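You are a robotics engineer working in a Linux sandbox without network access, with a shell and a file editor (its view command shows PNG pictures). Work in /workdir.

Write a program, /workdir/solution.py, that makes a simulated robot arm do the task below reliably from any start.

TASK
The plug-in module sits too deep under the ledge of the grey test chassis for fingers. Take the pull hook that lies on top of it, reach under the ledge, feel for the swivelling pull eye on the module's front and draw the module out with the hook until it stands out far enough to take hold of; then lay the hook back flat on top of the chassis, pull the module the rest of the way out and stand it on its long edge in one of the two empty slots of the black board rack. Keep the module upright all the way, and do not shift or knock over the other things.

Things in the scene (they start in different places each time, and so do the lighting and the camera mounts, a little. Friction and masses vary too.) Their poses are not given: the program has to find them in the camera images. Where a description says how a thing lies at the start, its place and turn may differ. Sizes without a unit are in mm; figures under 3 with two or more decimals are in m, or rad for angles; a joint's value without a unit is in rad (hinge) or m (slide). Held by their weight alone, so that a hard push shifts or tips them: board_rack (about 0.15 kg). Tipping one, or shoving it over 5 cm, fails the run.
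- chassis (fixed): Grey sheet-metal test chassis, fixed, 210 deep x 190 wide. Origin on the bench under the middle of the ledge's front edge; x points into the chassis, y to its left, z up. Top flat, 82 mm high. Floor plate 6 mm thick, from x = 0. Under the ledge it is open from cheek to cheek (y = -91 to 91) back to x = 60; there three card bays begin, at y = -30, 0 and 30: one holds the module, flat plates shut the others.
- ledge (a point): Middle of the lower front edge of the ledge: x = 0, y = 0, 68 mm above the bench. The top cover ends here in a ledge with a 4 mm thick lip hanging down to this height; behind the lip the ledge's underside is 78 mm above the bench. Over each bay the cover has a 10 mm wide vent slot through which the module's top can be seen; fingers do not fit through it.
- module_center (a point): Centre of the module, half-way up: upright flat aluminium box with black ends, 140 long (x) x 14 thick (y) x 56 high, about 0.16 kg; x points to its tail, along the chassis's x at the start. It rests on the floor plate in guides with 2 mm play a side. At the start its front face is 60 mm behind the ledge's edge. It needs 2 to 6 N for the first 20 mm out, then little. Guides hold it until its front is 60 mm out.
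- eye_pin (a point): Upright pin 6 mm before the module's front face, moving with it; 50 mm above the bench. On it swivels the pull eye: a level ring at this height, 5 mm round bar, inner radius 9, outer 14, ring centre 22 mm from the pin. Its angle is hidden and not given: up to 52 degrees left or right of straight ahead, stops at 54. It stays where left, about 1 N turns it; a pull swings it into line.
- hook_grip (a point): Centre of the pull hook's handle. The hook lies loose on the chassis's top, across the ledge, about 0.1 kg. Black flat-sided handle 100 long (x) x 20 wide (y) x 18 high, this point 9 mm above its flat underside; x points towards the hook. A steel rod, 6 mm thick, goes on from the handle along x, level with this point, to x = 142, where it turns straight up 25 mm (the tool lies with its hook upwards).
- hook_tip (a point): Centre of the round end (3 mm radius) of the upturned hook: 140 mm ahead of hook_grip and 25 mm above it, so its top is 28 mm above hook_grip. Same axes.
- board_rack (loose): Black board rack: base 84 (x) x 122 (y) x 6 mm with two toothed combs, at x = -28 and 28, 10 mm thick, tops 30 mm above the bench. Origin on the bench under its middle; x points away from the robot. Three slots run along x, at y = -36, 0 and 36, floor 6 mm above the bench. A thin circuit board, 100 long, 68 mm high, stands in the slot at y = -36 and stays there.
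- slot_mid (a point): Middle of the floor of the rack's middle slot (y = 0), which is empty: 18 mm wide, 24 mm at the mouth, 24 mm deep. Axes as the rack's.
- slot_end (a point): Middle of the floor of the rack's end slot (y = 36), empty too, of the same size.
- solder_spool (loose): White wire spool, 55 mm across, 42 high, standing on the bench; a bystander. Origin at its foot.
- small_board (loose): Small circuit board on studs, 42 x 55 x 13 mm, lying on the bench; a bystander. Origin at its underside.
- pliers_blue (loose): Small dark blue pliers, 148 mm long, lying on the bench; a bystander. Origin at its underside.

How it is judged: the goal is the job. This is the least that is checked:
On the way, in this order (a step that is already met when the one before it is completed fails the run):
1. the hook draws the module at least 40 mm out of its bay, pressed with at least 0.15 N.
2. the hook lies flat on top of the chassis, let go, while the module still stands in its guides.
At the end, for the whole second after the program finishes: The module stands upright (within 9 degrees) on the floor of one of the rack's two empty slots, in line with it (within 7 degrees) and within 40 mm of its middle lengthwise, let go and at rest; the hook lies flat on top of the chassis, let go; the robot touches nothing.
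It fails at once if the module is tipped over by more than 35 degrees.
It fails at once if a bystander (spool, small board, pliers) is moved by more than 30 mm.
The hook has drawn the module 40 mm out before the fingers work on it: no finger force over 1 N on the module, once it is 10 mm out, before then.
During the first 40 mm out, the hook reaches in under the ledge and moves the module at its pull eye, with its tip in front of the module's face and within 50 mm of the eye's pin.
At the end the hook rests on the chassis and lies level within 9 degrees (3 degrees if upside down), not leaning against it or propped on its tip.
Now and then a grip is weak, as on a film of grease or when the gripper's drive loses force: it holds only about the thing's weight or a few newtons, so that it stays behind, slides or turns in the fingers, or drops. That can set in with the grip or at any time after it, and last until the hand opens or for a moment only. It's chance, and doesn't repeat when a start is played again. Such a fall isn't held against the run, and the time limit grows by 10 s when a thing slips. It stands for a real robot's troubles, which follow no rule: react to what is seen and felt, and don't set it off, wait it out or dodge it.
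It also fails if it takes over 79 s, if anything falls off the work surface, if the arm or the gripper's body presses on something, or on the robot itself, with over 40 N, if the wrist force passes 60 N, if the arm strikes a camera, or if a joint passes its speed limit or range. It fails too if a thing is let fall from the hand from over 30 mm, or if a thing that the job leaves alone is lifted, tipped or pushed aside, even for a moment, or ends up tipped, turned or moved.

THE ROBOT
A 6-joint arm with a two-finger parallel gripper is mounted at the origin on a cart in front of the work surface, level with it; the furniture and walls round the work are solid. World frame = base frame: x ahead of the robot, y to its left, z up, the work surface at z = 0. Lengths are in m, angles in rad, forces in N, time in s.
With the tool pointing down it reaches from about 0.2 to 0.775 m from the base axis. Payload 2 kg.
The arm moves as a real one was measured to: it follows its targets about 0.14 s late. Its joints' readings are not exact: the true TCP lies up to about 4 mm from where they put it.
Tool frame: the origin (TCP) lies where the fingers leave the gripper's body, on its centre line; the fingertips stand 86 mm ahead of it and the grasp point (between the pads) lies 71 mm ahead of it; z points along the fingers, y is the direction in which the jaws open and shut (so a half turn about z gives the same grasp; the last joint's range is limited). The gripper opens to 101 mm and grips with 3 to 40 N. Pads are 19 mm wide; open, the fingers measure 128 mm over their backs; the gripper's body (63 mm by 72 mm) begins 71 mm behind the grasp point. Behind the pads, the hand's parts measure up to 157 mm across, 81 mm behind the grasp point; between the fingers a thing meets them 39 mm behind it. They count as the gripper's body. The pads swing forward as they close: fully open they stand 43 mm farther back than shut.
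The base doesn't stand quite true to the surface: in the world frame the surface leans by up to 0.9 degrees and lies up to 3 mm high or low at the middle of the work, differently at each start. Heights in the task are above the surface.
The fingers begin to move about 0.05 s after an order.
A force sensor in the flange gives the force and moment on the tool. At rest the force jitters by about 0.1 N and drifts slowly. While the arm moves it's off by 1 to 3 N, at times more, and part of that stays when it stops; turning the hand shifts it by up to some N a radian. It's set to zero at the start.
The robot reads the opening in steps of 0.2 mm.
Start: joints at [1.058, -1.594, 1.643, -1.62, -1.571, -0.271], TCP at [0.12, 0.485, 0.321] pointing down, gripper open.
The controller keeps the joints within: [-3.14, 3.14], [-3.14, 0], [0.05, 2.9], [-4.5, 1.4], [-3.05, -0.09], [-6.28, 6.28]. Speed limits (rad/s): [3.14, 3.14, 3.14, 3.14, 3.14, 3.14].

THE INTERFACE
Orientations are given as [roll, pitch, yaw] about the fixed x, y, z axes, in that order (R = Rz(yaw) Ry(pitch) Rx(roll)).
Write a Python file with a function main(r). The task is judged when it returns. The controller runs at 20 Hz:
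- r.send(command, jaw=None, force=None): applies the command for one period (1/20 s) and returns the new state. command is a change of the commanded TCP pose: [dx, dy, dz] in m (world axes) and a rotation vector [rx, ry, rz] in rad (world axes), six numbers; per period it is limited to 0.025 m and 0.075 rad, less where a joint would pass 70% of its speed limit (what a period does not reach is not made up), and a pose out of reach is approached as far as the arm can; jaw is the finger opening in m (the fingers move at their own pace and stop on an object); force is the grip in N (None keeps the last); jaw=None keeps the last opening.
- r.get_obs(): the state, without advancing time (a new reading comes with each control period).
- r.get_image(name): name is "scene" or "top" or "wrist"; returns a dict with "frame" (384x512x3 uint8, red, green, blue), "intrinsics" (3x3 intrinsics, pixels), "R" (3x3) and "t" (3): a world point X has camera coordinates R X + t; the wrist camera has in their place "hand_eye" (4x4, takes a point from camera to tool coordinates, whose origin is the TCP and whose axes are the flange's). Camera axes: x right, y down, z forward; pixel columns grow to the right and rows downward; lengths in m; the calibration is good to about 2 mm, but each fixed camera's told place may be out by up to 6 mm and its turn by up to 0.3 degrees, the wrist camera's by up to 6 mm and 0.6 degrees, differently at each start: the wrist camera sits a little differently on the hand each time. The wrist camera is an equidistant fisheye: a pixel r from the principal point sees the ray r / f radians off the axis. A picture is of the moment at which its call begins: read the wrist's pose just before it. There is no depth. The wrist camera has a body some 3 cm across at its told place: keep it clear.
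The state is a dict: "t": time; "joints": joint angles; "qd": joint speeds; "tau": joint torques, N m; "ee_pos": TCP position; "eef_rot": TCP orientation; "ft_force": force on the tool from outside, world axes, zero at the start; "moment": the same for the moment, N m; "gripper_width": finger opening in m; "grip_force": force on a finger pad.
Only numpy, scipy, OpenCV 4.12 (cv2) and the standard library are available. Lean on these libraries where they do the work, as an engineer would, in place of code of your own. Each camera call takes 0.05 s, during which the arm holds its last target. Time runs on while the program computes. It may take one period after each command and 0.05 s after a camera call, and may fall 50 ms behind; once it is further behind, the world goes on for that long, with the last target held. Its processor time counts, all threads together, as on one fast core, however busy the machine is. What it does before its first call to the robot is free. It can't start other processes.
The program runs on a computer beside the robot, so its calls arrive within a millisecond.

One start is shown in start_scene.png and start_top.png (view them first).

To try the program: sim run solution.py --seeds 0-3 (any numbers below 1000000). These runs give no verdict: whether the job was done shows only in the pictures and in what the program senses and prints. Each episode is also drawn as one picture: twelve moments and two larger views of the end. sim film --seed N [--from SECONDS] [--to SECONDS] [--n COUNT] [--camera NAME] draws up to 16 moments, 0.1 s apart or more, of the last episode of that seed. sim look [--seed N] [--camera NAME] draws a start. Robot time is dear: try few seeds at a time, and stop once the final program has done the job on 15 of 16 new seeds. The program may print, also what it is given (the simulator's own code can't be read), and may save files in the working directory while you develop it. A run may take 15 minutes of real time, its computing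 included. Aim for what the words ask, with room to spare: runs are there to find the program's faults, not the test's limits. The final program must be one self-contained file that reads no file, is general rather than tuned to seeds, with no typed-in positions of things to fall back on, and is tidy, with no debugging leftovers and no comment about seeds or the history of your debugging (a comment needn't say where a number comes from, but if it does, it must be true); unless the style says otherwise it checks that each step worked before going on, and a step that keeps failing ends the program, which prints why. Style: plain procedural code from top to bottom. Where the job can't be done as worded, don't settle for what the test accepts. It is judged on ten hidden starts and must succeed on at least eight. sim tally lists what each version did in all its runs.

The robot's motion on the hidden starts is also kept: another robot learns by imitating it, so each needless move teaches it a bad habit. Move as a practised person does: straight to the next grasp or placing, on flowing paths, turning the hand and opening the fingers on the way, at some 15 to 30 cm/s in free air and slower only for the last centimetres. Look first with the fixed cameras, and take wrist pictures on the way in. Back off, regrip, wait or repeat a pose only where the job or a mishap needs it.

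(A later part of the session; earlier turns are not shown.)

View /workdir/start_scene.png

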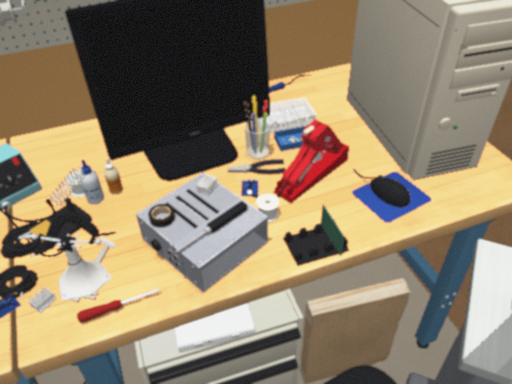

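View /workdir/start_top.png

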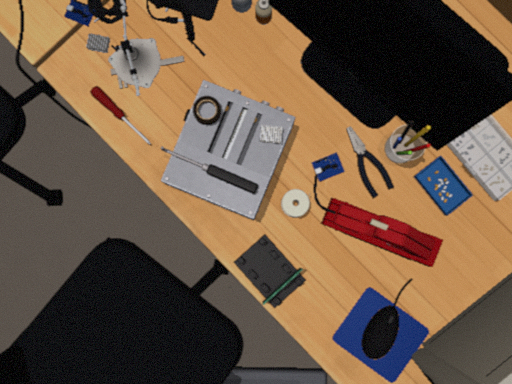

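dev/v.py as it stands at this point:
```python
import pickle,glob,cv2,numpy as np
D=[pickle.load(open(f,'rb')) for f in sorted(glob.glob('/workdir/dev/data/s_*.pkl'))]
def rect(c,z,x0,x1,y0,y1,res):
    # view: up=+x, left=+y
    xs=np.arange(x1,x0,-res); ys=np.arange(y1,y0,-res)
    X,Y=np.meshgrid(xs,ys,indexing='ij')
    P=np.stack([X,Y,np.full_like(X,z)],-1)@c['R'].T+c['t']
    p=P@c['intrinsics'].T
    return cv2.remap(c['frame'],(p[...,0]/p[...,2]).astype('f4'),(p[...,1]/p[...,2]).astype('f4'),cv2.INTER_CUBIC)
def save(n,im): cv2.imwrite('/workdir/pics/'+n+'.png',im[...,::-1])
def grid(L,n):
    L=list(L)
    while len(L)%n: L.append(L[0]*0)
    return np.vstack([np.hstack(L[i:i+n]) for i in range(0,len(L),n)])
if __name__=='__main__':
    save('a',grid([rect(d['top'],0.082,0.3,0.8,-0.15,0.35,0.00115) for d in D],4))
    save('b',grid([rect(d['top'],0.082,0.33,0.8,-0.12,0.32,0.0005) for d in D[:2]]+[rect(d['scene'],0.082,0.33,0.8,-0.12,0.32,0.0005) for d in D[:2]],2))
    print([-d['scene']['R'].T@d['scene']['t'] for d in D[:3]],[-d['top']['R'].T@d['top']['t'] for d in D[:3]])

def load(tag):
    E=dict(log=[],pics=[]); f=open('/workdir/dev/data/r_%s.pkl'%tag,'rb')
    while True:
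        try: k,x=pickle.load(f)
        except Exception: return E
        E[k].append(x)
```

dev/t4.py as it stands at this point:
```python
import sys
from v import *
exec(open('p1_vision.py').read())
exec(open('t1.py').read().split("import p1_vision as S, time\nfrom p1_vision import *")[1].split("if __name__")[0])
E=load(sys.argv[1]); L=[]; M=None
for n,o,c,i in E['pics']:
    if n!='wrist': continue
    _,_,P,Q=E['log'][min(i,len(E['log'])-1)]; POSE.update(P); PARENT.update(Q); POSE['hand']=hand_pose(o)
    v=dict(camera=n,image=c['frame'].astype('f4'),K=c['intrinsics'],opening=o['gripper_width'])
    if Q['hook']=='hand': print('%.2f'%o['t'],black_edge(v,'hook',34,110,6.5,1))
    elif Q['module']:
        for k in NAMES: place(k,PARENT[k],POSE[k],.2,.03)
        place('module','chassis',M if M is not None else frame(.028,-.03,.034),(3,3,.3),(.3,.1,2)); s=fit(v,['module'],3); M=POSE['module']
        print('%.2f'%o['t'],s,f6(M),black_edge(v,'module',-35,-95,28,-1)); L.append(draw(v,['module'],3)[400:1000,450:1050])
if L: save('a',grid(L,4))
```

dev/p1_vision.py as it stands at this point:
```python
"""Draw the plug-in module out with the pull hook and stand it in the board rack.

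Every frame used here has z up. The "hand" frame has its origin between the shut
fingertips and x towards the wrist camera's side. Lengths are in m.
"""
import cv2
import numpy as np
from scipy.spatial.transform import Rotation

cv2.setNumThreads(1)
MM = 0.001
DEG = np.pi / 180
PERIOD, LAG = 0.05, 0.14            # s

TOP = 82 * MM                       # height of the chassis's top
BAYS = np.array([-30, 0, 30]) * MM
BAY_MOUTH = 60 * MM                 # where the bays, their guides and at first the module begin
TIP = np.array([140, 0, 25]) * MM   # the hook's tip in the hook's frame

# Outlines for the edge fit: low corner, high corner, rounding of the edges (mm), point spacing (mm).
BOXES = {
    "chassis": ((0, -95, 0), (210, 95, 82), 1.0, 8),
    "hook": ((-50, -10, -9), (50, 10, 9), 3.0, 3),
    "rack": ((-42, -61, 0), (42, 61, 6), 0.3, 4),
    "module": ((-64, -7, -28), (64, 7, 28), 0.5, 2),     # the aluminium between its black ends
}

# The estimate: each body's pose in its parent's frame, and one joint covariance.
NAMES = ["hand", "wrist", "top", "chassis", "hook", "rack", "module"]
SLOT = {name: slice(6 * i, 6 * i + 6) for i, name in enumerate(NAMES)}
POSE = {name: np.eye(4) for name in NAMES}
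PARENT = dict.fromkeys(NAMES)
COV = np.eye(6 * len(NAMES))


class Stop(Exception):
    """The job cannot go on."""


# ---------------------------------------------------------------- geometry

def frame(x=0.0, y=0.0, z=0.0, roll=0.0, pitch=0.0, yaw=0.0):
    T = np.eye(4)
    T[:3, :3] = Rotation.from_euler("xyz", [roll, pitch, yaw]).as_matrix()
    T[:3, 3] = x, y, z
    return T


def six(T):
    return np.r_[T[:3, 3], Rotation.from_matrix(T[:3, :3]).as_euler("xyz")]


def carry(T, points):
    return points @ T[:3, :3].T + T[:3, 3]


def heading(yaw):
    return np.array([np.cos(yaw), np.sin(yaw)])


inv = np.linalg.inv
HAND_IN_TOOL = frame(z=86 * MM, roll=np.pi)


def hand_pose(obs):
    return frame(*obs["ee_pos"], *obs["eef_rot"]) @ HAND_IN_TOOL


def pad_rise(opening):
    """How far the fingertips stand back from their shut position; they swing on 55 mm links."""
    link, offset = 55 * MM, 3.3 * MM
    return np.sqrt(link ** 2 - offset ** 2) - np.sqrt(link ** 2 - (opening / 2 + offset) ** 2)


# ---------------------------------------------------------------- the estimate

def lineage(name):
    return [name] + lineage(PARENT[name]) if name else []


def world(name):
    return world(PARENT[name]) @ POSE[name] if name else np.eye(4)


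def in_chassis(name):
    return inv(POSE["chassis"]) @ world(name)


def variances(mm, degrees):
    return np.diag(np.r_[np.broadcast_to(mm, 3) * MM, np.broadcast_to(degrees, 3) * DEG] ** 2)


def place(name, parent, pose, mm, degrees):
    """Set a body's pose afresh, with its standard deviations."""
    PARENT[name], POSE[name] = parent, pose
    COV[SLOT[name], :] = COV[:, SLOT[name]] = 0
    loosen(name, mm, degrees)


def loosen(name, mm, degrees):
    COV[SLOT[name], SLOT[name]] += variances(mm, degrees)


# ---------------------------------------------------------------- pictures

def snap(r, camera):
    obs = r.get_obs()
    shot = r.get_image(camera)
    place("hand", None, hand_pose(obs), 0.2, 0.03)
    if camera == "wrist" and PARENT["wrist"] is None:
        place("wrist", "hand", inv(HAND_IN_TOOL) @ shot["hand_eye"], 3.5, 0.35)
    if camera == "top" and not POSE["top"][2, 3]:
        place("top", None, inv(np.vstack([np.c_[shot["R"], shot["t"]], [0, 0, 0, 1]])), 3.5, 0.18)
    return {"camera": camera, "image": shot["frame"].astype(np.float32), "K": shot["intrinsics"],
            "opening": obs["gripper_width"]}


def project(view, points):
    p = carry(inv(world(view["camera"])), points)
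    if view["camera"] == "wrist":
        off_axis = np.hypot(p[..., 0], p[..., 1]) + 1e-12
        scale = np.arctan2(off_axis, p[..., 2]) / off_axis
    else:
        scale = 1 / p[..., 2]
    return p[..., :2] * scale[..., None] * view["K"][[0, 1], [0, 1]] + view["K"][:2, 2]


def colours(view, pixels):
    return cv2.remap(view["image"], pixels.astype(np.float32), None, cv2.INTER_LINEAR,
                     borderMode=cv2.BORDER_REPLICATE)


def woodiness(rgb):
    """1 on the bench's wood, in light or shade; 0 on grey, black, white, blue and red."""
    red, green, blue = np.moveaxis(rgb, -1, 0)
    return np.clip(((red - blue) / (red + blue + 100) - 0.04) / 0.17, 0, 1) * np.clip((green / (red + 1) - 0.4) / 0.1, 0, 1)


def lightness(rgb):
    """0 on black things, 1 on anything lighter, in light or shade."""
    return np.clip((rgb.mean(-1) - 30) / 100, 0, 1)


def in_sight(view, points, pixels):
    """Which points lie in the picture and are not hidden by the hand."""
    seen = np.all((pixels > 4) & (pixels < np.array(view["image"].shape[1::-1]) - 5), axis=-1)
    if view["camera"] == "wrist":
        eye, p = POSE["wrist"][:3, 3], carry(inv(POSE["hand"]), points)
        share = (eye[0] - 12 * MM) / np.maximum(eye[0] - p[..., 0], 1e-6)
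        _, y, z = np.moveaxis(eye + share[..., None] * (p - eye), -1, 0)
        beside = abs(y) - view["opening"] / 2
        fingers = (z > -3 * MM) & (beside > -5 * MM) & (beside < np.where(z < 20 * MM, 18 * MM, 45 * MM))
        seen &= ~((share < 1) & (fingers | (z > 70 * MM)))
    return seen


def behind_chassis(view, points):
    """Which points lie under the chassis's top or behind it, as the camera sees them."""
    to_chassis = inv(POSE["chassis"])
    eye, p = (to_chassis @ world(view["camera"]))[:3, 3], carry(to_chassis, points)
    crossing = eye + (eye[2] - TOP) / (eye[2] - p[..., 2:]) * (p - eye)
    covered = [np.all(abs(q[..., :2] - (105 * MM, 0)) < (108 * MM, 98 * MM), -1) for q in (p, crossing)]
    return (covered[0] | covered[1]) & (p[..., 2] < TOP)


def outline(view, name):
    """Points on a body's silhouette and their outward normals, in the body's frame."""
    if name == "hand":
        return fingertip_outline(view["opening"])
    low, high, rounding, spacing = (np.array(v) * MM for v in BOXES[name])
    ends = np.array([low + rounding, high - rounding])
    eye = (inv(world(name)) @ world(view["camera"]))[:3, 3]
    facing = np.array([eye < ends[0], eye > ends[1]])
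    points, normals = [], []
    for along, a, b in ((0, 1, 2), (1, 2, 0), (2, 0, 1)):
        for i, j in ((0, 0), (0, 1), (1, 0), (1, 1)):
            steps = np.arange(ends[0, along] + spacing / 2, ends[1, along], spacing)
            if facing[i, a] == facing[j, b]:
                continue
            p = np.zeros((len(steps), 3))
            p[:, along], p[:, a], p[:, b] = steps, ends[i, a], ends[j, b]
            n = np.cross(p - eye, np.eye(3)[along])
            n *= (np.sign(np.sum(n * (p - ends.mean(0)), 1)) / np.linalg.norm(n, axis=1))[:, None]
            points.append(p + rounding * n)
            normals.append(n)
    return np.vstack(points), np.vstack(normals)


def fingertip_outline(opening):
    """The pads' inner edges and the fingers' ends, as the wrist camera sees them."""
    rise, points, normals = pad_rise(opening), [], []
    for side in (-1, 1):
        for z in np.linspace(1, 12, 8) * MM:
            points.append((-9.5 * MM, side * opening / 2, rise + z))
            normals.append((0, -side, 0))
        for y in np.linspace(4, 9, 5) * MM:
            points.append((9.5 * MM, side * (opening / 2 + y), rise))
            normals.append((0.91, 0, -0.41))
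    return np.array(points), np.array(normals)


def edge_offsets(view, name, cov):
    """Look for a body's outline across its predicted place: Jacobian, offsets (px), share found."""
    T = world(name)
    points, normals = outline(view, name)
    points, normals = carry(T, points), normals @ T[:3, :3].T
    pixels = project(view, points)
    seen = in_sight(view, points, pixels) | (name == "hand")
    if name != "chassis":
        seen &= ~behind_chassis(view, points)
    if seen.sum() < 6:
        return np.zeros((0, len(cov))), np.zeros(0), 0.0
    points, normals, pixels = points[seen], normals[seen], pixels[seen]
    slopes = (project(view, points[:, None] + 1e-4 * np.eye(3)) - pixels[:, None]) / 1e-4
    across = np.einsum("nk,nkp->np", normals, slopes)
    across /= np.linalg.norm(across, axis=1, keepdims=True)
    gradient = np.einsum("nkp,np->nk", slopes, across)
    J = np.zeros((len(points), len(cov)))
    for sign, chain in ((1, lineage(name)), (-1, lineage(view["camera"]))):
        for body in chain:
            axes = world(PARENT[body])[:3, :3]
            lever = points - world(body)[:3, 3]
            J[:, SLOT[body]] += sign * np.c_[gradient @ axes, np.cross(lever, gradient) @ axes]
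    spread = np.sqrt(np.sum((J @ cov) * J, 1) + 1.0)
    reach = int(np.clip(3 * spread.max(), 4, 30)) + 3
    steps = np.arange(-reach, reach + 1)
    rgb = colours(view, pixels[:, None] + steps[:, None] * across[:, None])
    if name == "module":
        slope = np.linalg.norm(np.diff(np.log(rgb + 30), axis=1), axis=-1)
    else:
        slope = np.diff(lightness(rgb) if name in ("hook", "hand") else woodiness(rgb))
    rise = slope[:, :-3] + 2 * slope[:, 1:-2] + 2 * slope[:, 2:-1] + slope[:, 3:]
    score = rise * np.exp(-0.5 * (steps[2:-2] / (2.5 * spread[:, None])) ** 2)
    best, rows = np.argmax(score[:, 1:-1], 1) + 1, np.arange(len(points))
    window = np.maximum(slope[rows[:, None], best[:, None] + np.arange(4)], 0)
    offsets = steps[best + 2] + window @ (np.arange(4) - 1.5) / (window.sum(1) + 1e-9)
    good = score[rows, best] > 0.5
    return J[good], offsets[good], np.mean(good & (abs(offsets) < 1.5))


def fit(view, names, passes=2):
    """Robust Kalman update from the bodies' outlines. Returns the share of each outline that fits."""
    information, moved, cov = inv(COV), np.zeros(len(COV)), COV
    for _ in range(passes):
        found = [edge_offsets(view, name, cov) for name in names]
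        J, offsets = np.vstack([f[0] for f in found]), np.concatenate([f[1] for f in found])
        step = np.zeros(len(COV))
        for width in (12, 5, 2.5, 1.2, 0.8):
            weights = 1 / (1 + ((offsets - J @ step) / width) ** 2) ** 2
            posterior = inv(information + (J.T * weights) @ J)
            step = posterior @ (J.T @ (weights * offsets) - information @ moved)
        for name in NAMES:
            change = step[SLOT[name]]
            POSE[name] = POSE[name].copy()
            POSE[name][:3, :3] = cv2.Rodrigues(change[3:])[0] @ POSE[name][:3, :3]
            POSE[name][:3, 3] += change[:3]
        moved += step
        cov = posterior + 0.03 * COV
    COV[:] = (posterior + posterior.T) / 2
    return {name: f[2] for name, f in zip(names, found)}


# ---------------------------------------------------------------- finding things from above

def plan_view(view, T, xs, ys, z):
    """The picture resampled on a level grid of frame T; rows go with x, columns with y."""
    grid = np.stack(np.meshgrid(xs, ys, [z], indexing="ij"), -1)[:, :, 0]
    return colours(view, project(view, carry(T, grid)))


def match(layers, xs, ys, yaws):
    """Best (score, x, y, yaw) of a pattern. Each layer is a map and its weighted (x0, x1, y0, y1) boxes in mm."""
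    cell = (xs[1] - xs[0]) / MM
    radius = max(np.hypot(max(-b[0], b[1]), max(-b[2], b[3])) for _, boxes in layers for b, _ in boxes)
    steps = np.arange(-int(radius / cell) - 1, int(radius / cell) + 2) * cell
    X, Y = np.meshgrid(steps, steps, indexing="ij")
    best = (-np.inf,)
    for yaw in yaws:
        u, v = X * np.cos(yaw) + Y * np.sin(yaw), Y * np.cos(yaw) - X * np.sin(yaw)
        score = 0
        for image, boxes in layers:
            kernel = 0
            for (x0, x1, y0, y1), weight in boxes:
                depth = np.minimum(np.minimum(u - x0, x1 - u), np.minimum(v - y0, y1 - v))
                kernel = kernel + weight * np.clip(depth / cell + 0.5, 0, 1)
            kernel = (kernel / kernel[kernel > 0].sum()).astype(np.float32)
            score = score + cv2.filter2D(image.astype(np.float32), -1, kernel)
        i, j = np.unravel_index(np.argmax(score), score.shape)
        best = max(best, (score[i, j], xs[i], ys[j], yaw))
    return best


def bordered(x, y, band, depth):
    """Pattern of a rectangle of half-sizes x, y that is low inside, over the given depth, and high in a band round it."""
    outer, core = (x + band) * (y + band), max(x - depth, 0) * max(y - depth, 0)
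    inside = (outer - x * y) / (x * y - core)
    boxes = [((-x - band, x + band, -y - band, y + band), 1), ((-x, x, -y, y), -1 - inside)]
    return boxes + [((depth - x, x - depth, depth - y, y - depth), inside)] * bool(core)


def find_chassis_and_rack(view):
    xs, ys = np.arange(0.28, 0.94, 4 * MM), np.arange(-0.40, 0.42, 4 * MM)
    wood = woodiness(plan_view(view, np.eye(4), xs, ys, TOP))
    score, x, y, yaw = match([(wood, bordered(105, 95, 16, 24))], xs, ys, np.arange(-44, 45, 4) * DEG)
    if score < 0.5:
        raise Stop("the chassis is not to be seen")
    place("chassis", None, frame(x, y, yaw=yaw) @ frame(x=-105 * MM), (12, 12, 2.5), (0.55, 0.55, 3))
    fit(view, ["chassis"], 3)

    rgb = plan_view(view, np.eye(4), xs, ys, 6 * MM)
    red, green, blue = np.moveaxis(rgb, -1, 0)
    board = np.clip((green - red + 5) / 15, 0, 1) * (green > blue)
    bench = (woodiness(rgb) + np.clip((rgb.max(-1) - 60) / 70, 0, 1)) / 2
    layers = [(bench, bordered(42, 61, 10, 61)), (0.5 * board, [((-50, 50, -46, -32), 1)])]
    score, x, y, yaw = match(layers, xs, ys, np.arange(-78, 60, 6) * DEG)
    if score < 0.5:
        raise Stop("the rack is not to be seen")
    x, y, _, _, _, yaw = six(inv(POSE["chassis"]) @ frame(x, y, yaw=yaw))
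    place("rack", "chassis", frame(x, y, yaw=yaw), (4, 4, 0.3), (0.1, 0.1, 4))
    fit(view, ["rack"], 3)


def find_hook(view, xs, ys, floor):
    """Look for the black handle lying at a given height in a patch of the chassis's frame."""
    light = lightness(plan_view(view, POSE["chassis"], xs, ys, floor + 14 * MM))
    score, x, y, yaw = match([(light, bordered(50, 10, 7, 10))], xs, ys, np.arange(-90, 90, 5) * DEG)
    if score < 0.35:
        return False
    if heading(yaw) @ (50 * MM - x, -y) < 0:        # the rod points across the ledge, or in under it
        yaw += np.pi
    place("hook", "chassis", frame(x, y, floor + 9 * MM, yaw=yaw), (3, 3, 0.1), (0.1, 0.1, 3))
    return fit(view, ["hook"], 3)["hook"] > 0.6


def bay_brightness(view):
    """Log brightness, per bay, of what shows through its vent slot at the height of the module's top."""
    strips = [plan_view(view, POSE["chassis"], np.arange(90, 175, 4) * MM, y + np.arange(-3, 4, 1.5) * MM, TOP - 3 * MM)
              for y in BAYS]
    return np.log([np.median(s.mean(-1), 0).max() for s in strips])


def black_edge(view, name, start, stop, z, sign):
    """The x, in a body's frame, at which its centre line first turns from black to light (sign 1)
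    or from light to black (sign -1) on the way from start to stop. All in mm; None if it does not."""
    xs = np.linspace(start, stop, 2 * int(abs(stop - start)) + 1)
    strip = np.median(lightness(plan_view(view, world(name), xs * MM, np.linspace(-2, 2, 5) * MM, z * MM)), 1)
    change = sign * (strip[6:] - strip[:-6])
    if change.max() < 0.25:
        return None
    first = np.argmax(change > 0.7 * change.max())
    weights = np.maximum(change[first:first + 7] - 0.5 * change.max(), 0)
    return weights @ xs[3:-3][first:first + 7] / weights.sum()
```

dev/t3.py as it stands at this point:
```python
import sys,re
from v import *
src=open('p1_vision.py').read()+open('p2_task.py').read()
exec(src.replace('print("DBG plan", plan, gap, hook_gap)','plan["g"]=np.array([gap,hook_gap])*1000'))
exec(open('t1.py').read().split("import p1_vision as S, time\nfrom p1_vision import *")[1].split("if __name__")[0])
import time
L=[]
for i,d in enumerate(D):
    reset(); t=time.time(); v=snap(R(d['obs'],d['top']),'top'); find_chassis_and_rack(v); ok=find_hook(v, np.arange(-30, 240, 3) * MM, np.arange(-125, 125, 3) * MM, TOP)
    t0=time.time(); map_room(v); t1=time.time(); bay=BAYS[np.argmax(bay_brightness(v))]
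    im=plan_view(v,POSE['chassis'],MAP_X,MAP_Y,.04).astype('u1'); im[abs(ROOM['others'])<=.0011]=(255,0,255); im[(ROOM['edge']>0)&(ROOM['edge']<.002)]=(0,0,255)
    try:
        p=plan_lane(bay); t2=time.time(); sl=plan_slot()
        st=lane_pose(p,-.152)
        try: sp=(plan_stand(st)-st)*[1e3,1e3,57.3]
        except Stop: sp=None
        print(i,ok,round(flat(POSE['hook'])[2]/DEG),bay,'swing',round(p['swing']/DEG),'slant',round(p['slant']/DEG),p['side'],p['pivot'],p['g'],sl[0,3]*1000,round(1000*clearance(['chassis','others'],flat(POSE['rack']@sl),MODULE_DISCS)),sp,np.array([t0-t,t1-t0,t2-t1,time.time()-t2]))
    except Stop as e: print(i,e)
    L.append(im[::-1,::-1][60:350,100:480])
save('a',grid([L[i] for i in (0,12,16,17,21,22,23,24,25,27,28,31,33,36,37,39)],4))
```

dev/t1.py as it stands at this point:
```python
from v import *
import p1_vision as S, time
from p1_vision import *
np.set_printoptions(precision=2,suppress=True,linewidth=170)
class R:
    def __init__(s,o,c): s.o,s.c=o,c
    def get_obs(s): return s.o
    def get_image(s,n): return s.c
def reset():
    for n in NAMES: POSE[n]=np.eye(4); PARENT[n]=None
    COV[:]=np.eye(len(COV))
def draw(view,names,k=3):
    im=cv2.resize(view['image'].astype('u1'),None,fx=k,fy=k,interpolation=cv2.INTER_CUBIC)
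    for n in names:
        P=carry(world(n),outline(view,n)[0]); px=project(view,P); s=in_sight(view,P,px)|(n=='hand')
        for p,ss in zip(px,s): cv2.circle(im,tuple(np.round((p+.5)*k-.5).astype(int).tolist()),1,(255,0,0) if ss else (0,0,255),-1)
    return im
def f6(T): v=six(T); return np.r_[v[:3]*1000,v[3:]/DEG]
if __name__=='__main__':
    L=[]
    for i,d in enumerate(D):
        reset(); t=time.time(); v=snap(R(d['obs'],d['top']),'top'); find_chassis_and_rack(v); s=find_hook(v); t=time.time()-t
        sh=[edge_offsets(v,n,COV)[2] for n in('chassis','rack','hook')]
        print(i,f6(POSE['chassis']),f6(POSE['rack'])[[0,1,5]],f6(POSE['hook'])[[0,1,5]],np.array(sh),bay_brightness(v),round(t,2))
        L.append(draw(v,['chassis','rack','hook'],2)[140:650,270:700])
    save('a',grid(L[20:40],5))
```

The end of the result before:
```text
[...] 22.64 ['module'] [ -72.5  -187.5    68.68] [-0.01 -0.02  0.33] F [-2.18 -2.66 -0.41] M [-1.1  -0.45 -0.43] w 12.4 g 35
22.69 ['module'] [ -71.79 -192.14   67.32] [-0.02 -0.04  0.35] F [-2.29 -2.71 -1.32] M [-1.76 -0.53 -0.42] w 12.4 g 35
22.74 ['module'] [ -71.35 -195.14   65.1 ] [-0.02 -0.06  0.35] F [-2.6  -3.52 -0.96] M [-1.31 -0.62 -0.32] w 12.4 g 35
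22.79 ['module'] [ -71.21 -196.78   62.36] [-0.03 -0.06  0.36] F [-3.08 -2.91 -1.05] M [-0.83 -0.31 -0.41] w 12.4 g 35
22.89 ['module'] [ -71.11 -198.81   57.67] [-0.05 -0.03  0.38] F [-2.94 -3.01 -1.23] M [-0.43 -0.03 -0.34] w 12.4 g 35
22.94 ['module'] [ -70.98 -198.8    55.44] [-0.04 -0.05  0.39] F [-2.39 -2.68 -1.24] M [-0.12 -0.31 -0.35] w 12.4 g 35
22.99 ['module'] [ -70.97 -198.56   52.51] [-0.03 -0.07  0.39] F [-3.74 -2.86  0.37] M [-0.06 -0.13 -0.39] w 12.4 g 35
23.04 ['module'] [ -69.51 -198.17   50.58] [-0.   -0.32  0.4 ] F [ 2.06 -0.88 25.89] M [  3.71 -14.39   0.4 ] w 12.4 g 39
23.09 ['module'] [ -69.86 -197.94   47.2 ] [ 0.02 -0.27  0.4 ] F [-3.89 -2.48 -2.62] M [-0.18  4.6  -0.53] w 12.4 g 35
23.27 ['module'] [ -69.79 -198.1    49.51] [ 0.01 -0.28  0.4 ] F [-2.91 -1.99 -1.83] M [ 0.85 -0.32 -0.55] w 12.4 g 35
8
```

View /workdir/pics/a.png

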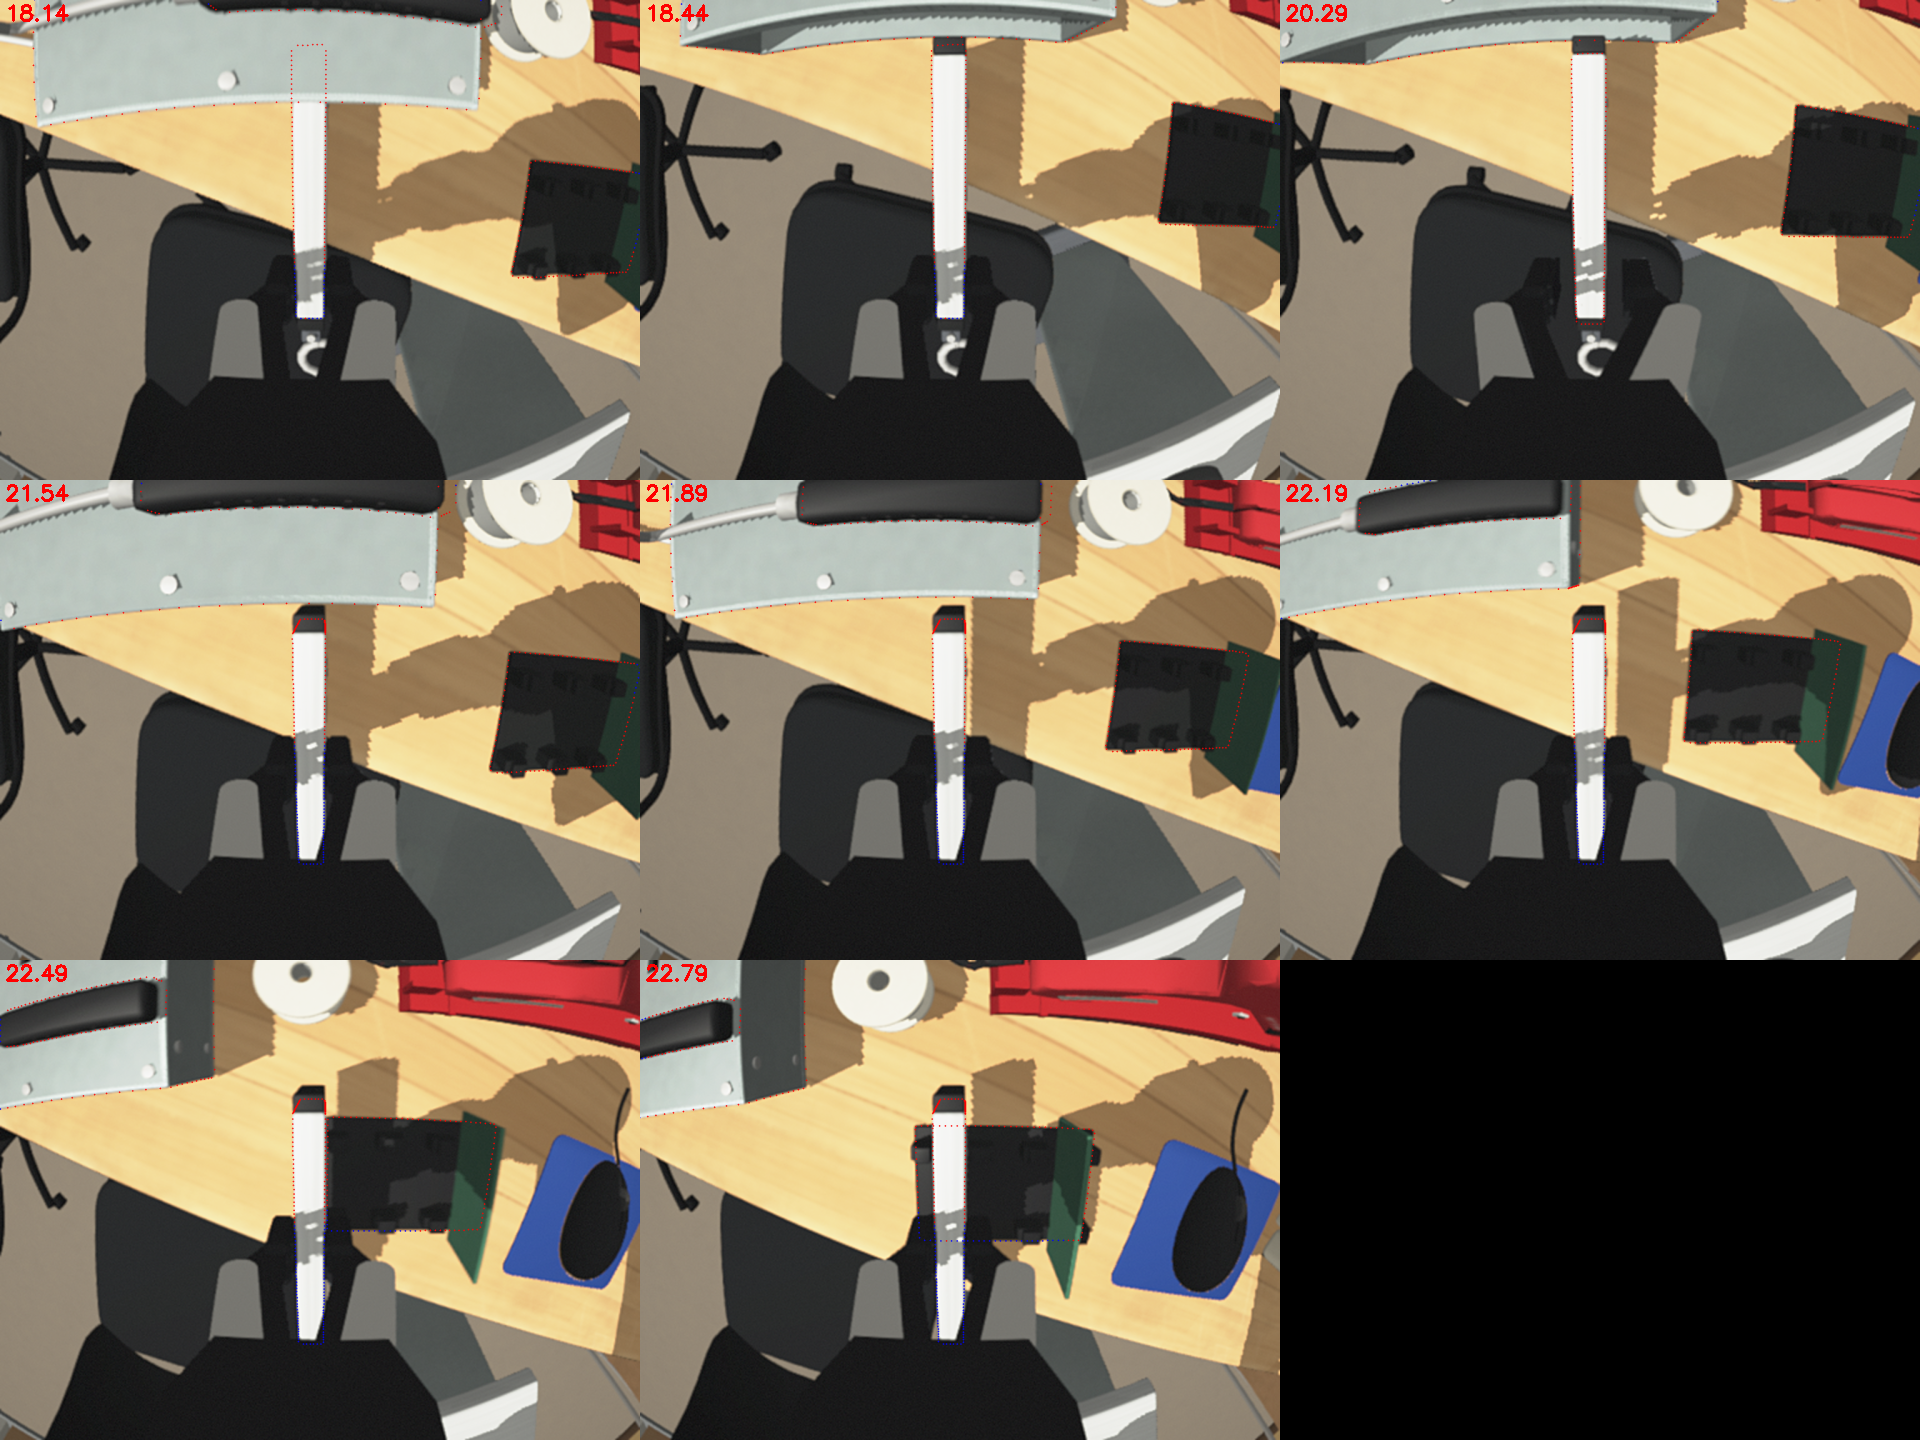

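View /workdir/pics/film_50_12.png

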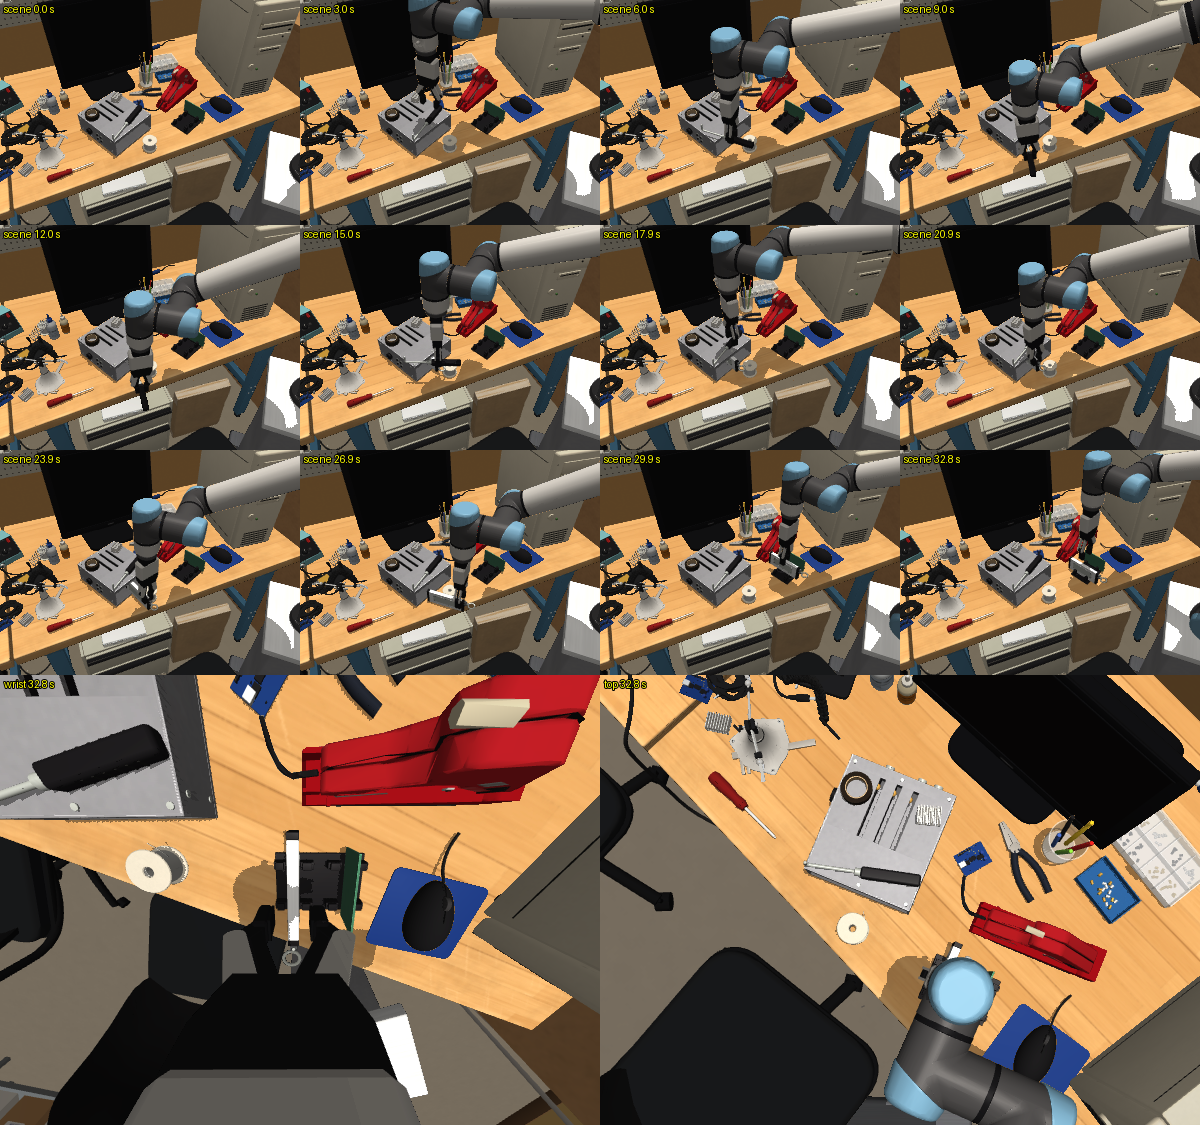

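```bash
cd /workdir/dev; python3 - <<'E'
s=open('p1_vision.py').read()
s=s.replace("((-64, -7, -28), (64, 7, 28)","((-62, -7, -28), (62, 7, 28)")
a=s.index("def behind_chassis"); b=s.index("def outline")
s=s[:a]+'''def hidden_by(view, name, low, high, points):
    """Which points the camera cannot see for a box (mm) in a body's frame."""
    to_body = inv(world(name))
    eye, p = (to_body @ world(view["camera"]))[:3, 3], carry(to_body, points)
    bounds = [(np.array(corner) * MM - eye) / (p - eye + 1e-12) for corner in (low, high)]
    return np.minimum(*bounds).max(-1) < np.minimum(np.maximum(*bounds).min(-1), 1)


def behind_chassis(view, points):
    return hidden_by(view, "chassis", (-2, -97, 0), (212, 97, 82), points)


def rack_cluttered(view, points):
    """Which points of the rack's base are covered by its combs, its board or the module."""
    hidden = hidden_by(view, "rack", (-53, -40, 6), (53, -32, 77), points)
    for x in (-28, 28):
        hidden |= hidden_by(view, "rack", (x - 7, -63, 0), (x + 7, 63, 31), points)
    if PARENT["module"]:
        hidden |= hidden_by(view, "module", (-110, -10, -28), (72, 10, 28), points)
    return hidden


'''+s[b:]
s=s.replace('''        seen &= ~behind_chassis(view, points)
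''','''        seen &= ~behind_chassis(view, points)
    if name == "rack":
        seen &= ~rack_cluttered(view, points)
''')
s=s.replace("window = np.maximum(slope[rows[:, None], best[:, None] + np.arange(4)], 0)","window = np.linalg.norm(np.diff(rgb, axis=1), axis=-1)[rows[:, None], best[:, None] + np.arange(4)] ** 2")
s=s.replace('(42, 61, 6), 0.3, 4)','(42, 61, 6), 0.3, 3)')
open('p1_vision.py','w').write(s)
E
cat > t5.py <<'E'
import sys
from v import *
exec(open('p1_vision.py').read()+open('p2_task.py').read())
exec(open('t1.py').read().split("import p1_vision as S, time\nfrom p1_vision import *")[1].split("if __name__")[0])
L=[]
for tag in sys.argv[1:]:
  E=load(tag); reset(); print(tag)
  for n,o,c,i in E['pics']:
    r=R(o,c)
    if n=='top':
        v=snap(r,'top'); find_chassis_and_rack(v); find_hook(v, np.arange(-30, 240, 3) * MM, np.arange(-125, 125, 3) * MM, TOP); print(' top',f6(POSE['rack'])); continue
    _,_,P,Q=E['log'][min(i,len(E['log'])-1)]
    if Q['module']=='hand':
        if PARENT['module']!='hand': place('module','hand',P['module'],(.1,.5,.1),(.1,.1,.3))
        loosen('rack',(.5,.5,.1),.03); v=observe(r,['chassis','rack','module'])
        m=f6(inv(world('rack'))@world('module'))
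        if abs(m[1]-36)<70: print('  %.2f'%o['t'],f6(POSE['chassis'])[2:5],f6(POSE['rack']),'inhand',f6(POSE['module'])[[1,5]],'mod in rack',m,np.array(list(v['fits'].values()))); im=draw(v,['rack','module'],4)[100:1100,600:1500]
    else:
        PARENT['module']=None
        d=np.hypot(*(inv(world('hook'))@hand_pose(o))[:2,3])
        observe(r,['chassis']+(['hook']+['hand']*bool(d<.06) if o['t']<3.7 else []))
  L.append(im)
save('a',grid(L,2))
E
python3 t5.py 41108 36457 48863 9390
```

View /workdir/pics/a.png

```text
41108
 top [ -34.91 -229.68   -0.02    0.      0.    -13.88]
  18.88 [-0.19  0.59  0.15] [ -34.29 -229.81   -0.47   -0.01   -0.01  -13.96] inhand [-0.21 -0.09] mod in rack [-30.93  65.08  67.9    0.05   0.12   2.49] [1.   1.   0.91]
  19.23 [-0.05  0.6   0.17] [ -34.26 -229.11   -0.46   -0.01   -0.01  -13.95] inhand [-0.2  -0.07] mod in rack [-1.5  34.52 59.24  0.08  0.1  -0.18] [1.   1.   0.92]
  19.53 [0.08 0.59 0.18] [ -34.09 -229.23   -0.47   -0.01   -0.01  -13.95] inhand [-0.2  -0.07] mod in rack [-0.76 34.44 43.09  0.07  0.09 -0.23] [1.   1.   0.92]
36457
 top [ -92.69 -186.33   -0.03   -0.      0.    -26.33]
  27.88 [-3.19 -0.12  0.83] [ -93.54 -186.06    0.03    0.01   -0.    -26.46] inhand [0.01 0.  ] mod in rack [-32.76  91.83  26.58   0.19   0.07  23.52] [0.97 0.54 0.72]
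  28.23 [-3.18 -0.12  0.84] [ -93.44 -186.12    0.03    0.01   -0.    -26.46] inhand [0.01 0.01] mod in rack [-30.68  88.73  57.     0.23   0.    22.07] [0.97 0.62 0.72]
  28.53 [-3.15 -0.13  0.82] [ -93.68 -186.03    0.05    0.01   -0.01  -26.45] inhand [-0.02  0.01] mod in rack [-14.16  58.81  67.29   0.25   0.04   9.84] [0.95 0.97 0.71]
  28.83 [-3.13 -0.13  0.83] [ -93.4  -185.98    0.05    0.02   -0.    -26.45] inhand [-0.01  0.01] mod in rack [-1.74 36.13 61.98  0.24  0.04  0.6 ] [0.91 0.97 0.69]
  29.13 [-3.07 -0.13  0.84] [ -93.34 -186.      0.05    0.02   -0.    -26.47] inhand [-0.    0.01] mod in rack [-1.17 35.38 45.63  0.36  0.07 -0.02] [0.93 0.97 0.7 ]
48863
 top [ -70.86 -234.05   -0.02    0.      0.     -0.01]
  22.49 [-3.33  0.66  0.13] [ -70.56 -233.51   -0.13   -0.02    0.      0.15] inhand [-0.05  0.13] mod in rack [-5.7  69.13 67.93  0.   -0.06  0.39] [1.   1.   0.78]
  22.79 [-3.13  0.66  0.14] [ -70.36 -232.51   -0.08   -0.02    0.      0.16] inhand [-0.14  0.21] mod in rack [-0.96 34.65 60.36 -0.07 -0.14  0.5 ] [1.   1.   0.74]
9390
 top [ -87.05 -226.89   -0.02    0.      0.     -1.05]
  29.33 [-1.96 -0.15 -0.63] [ -88.23 -227.1    -0.21   -0.01   -0.03   -1.03] inhand [-0.35  0.39] mod in rack [ 1.26 77.75 90.   -0.08  0.28  5.06] [1.   1.   0.77]
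  29.63 [-1.92 -0.14 -0.63] [ -88.14 -227.04   -0.21   -0.01   -0.03   -1.01] inhand [-0.37  0.41] mod in rack [-0.01 37.53 82.48 -0.13  0.25  0.78] [0.97 1.   0.77]
  29.98 [-1.95 -0.13 -0.62] [ -87.57 -227.17   -0.23   -0.01   -0.03   -1.01] inhand [-0.38  0.41] mod in rack [-0.35 34.99 56.56 -0.09  0.28  0.43] [1.   1.   0.77]
  30.28 [-1.95 -0.12 -0.61] [ -87.35 -227.29   -0.24   -0.01   -0.03   -1.02] inhand [-0.4   0.42] mod in rack [-0.4  35.13 40.92 -0.08  0.28  0.45] [1.   1.   0.77]
```

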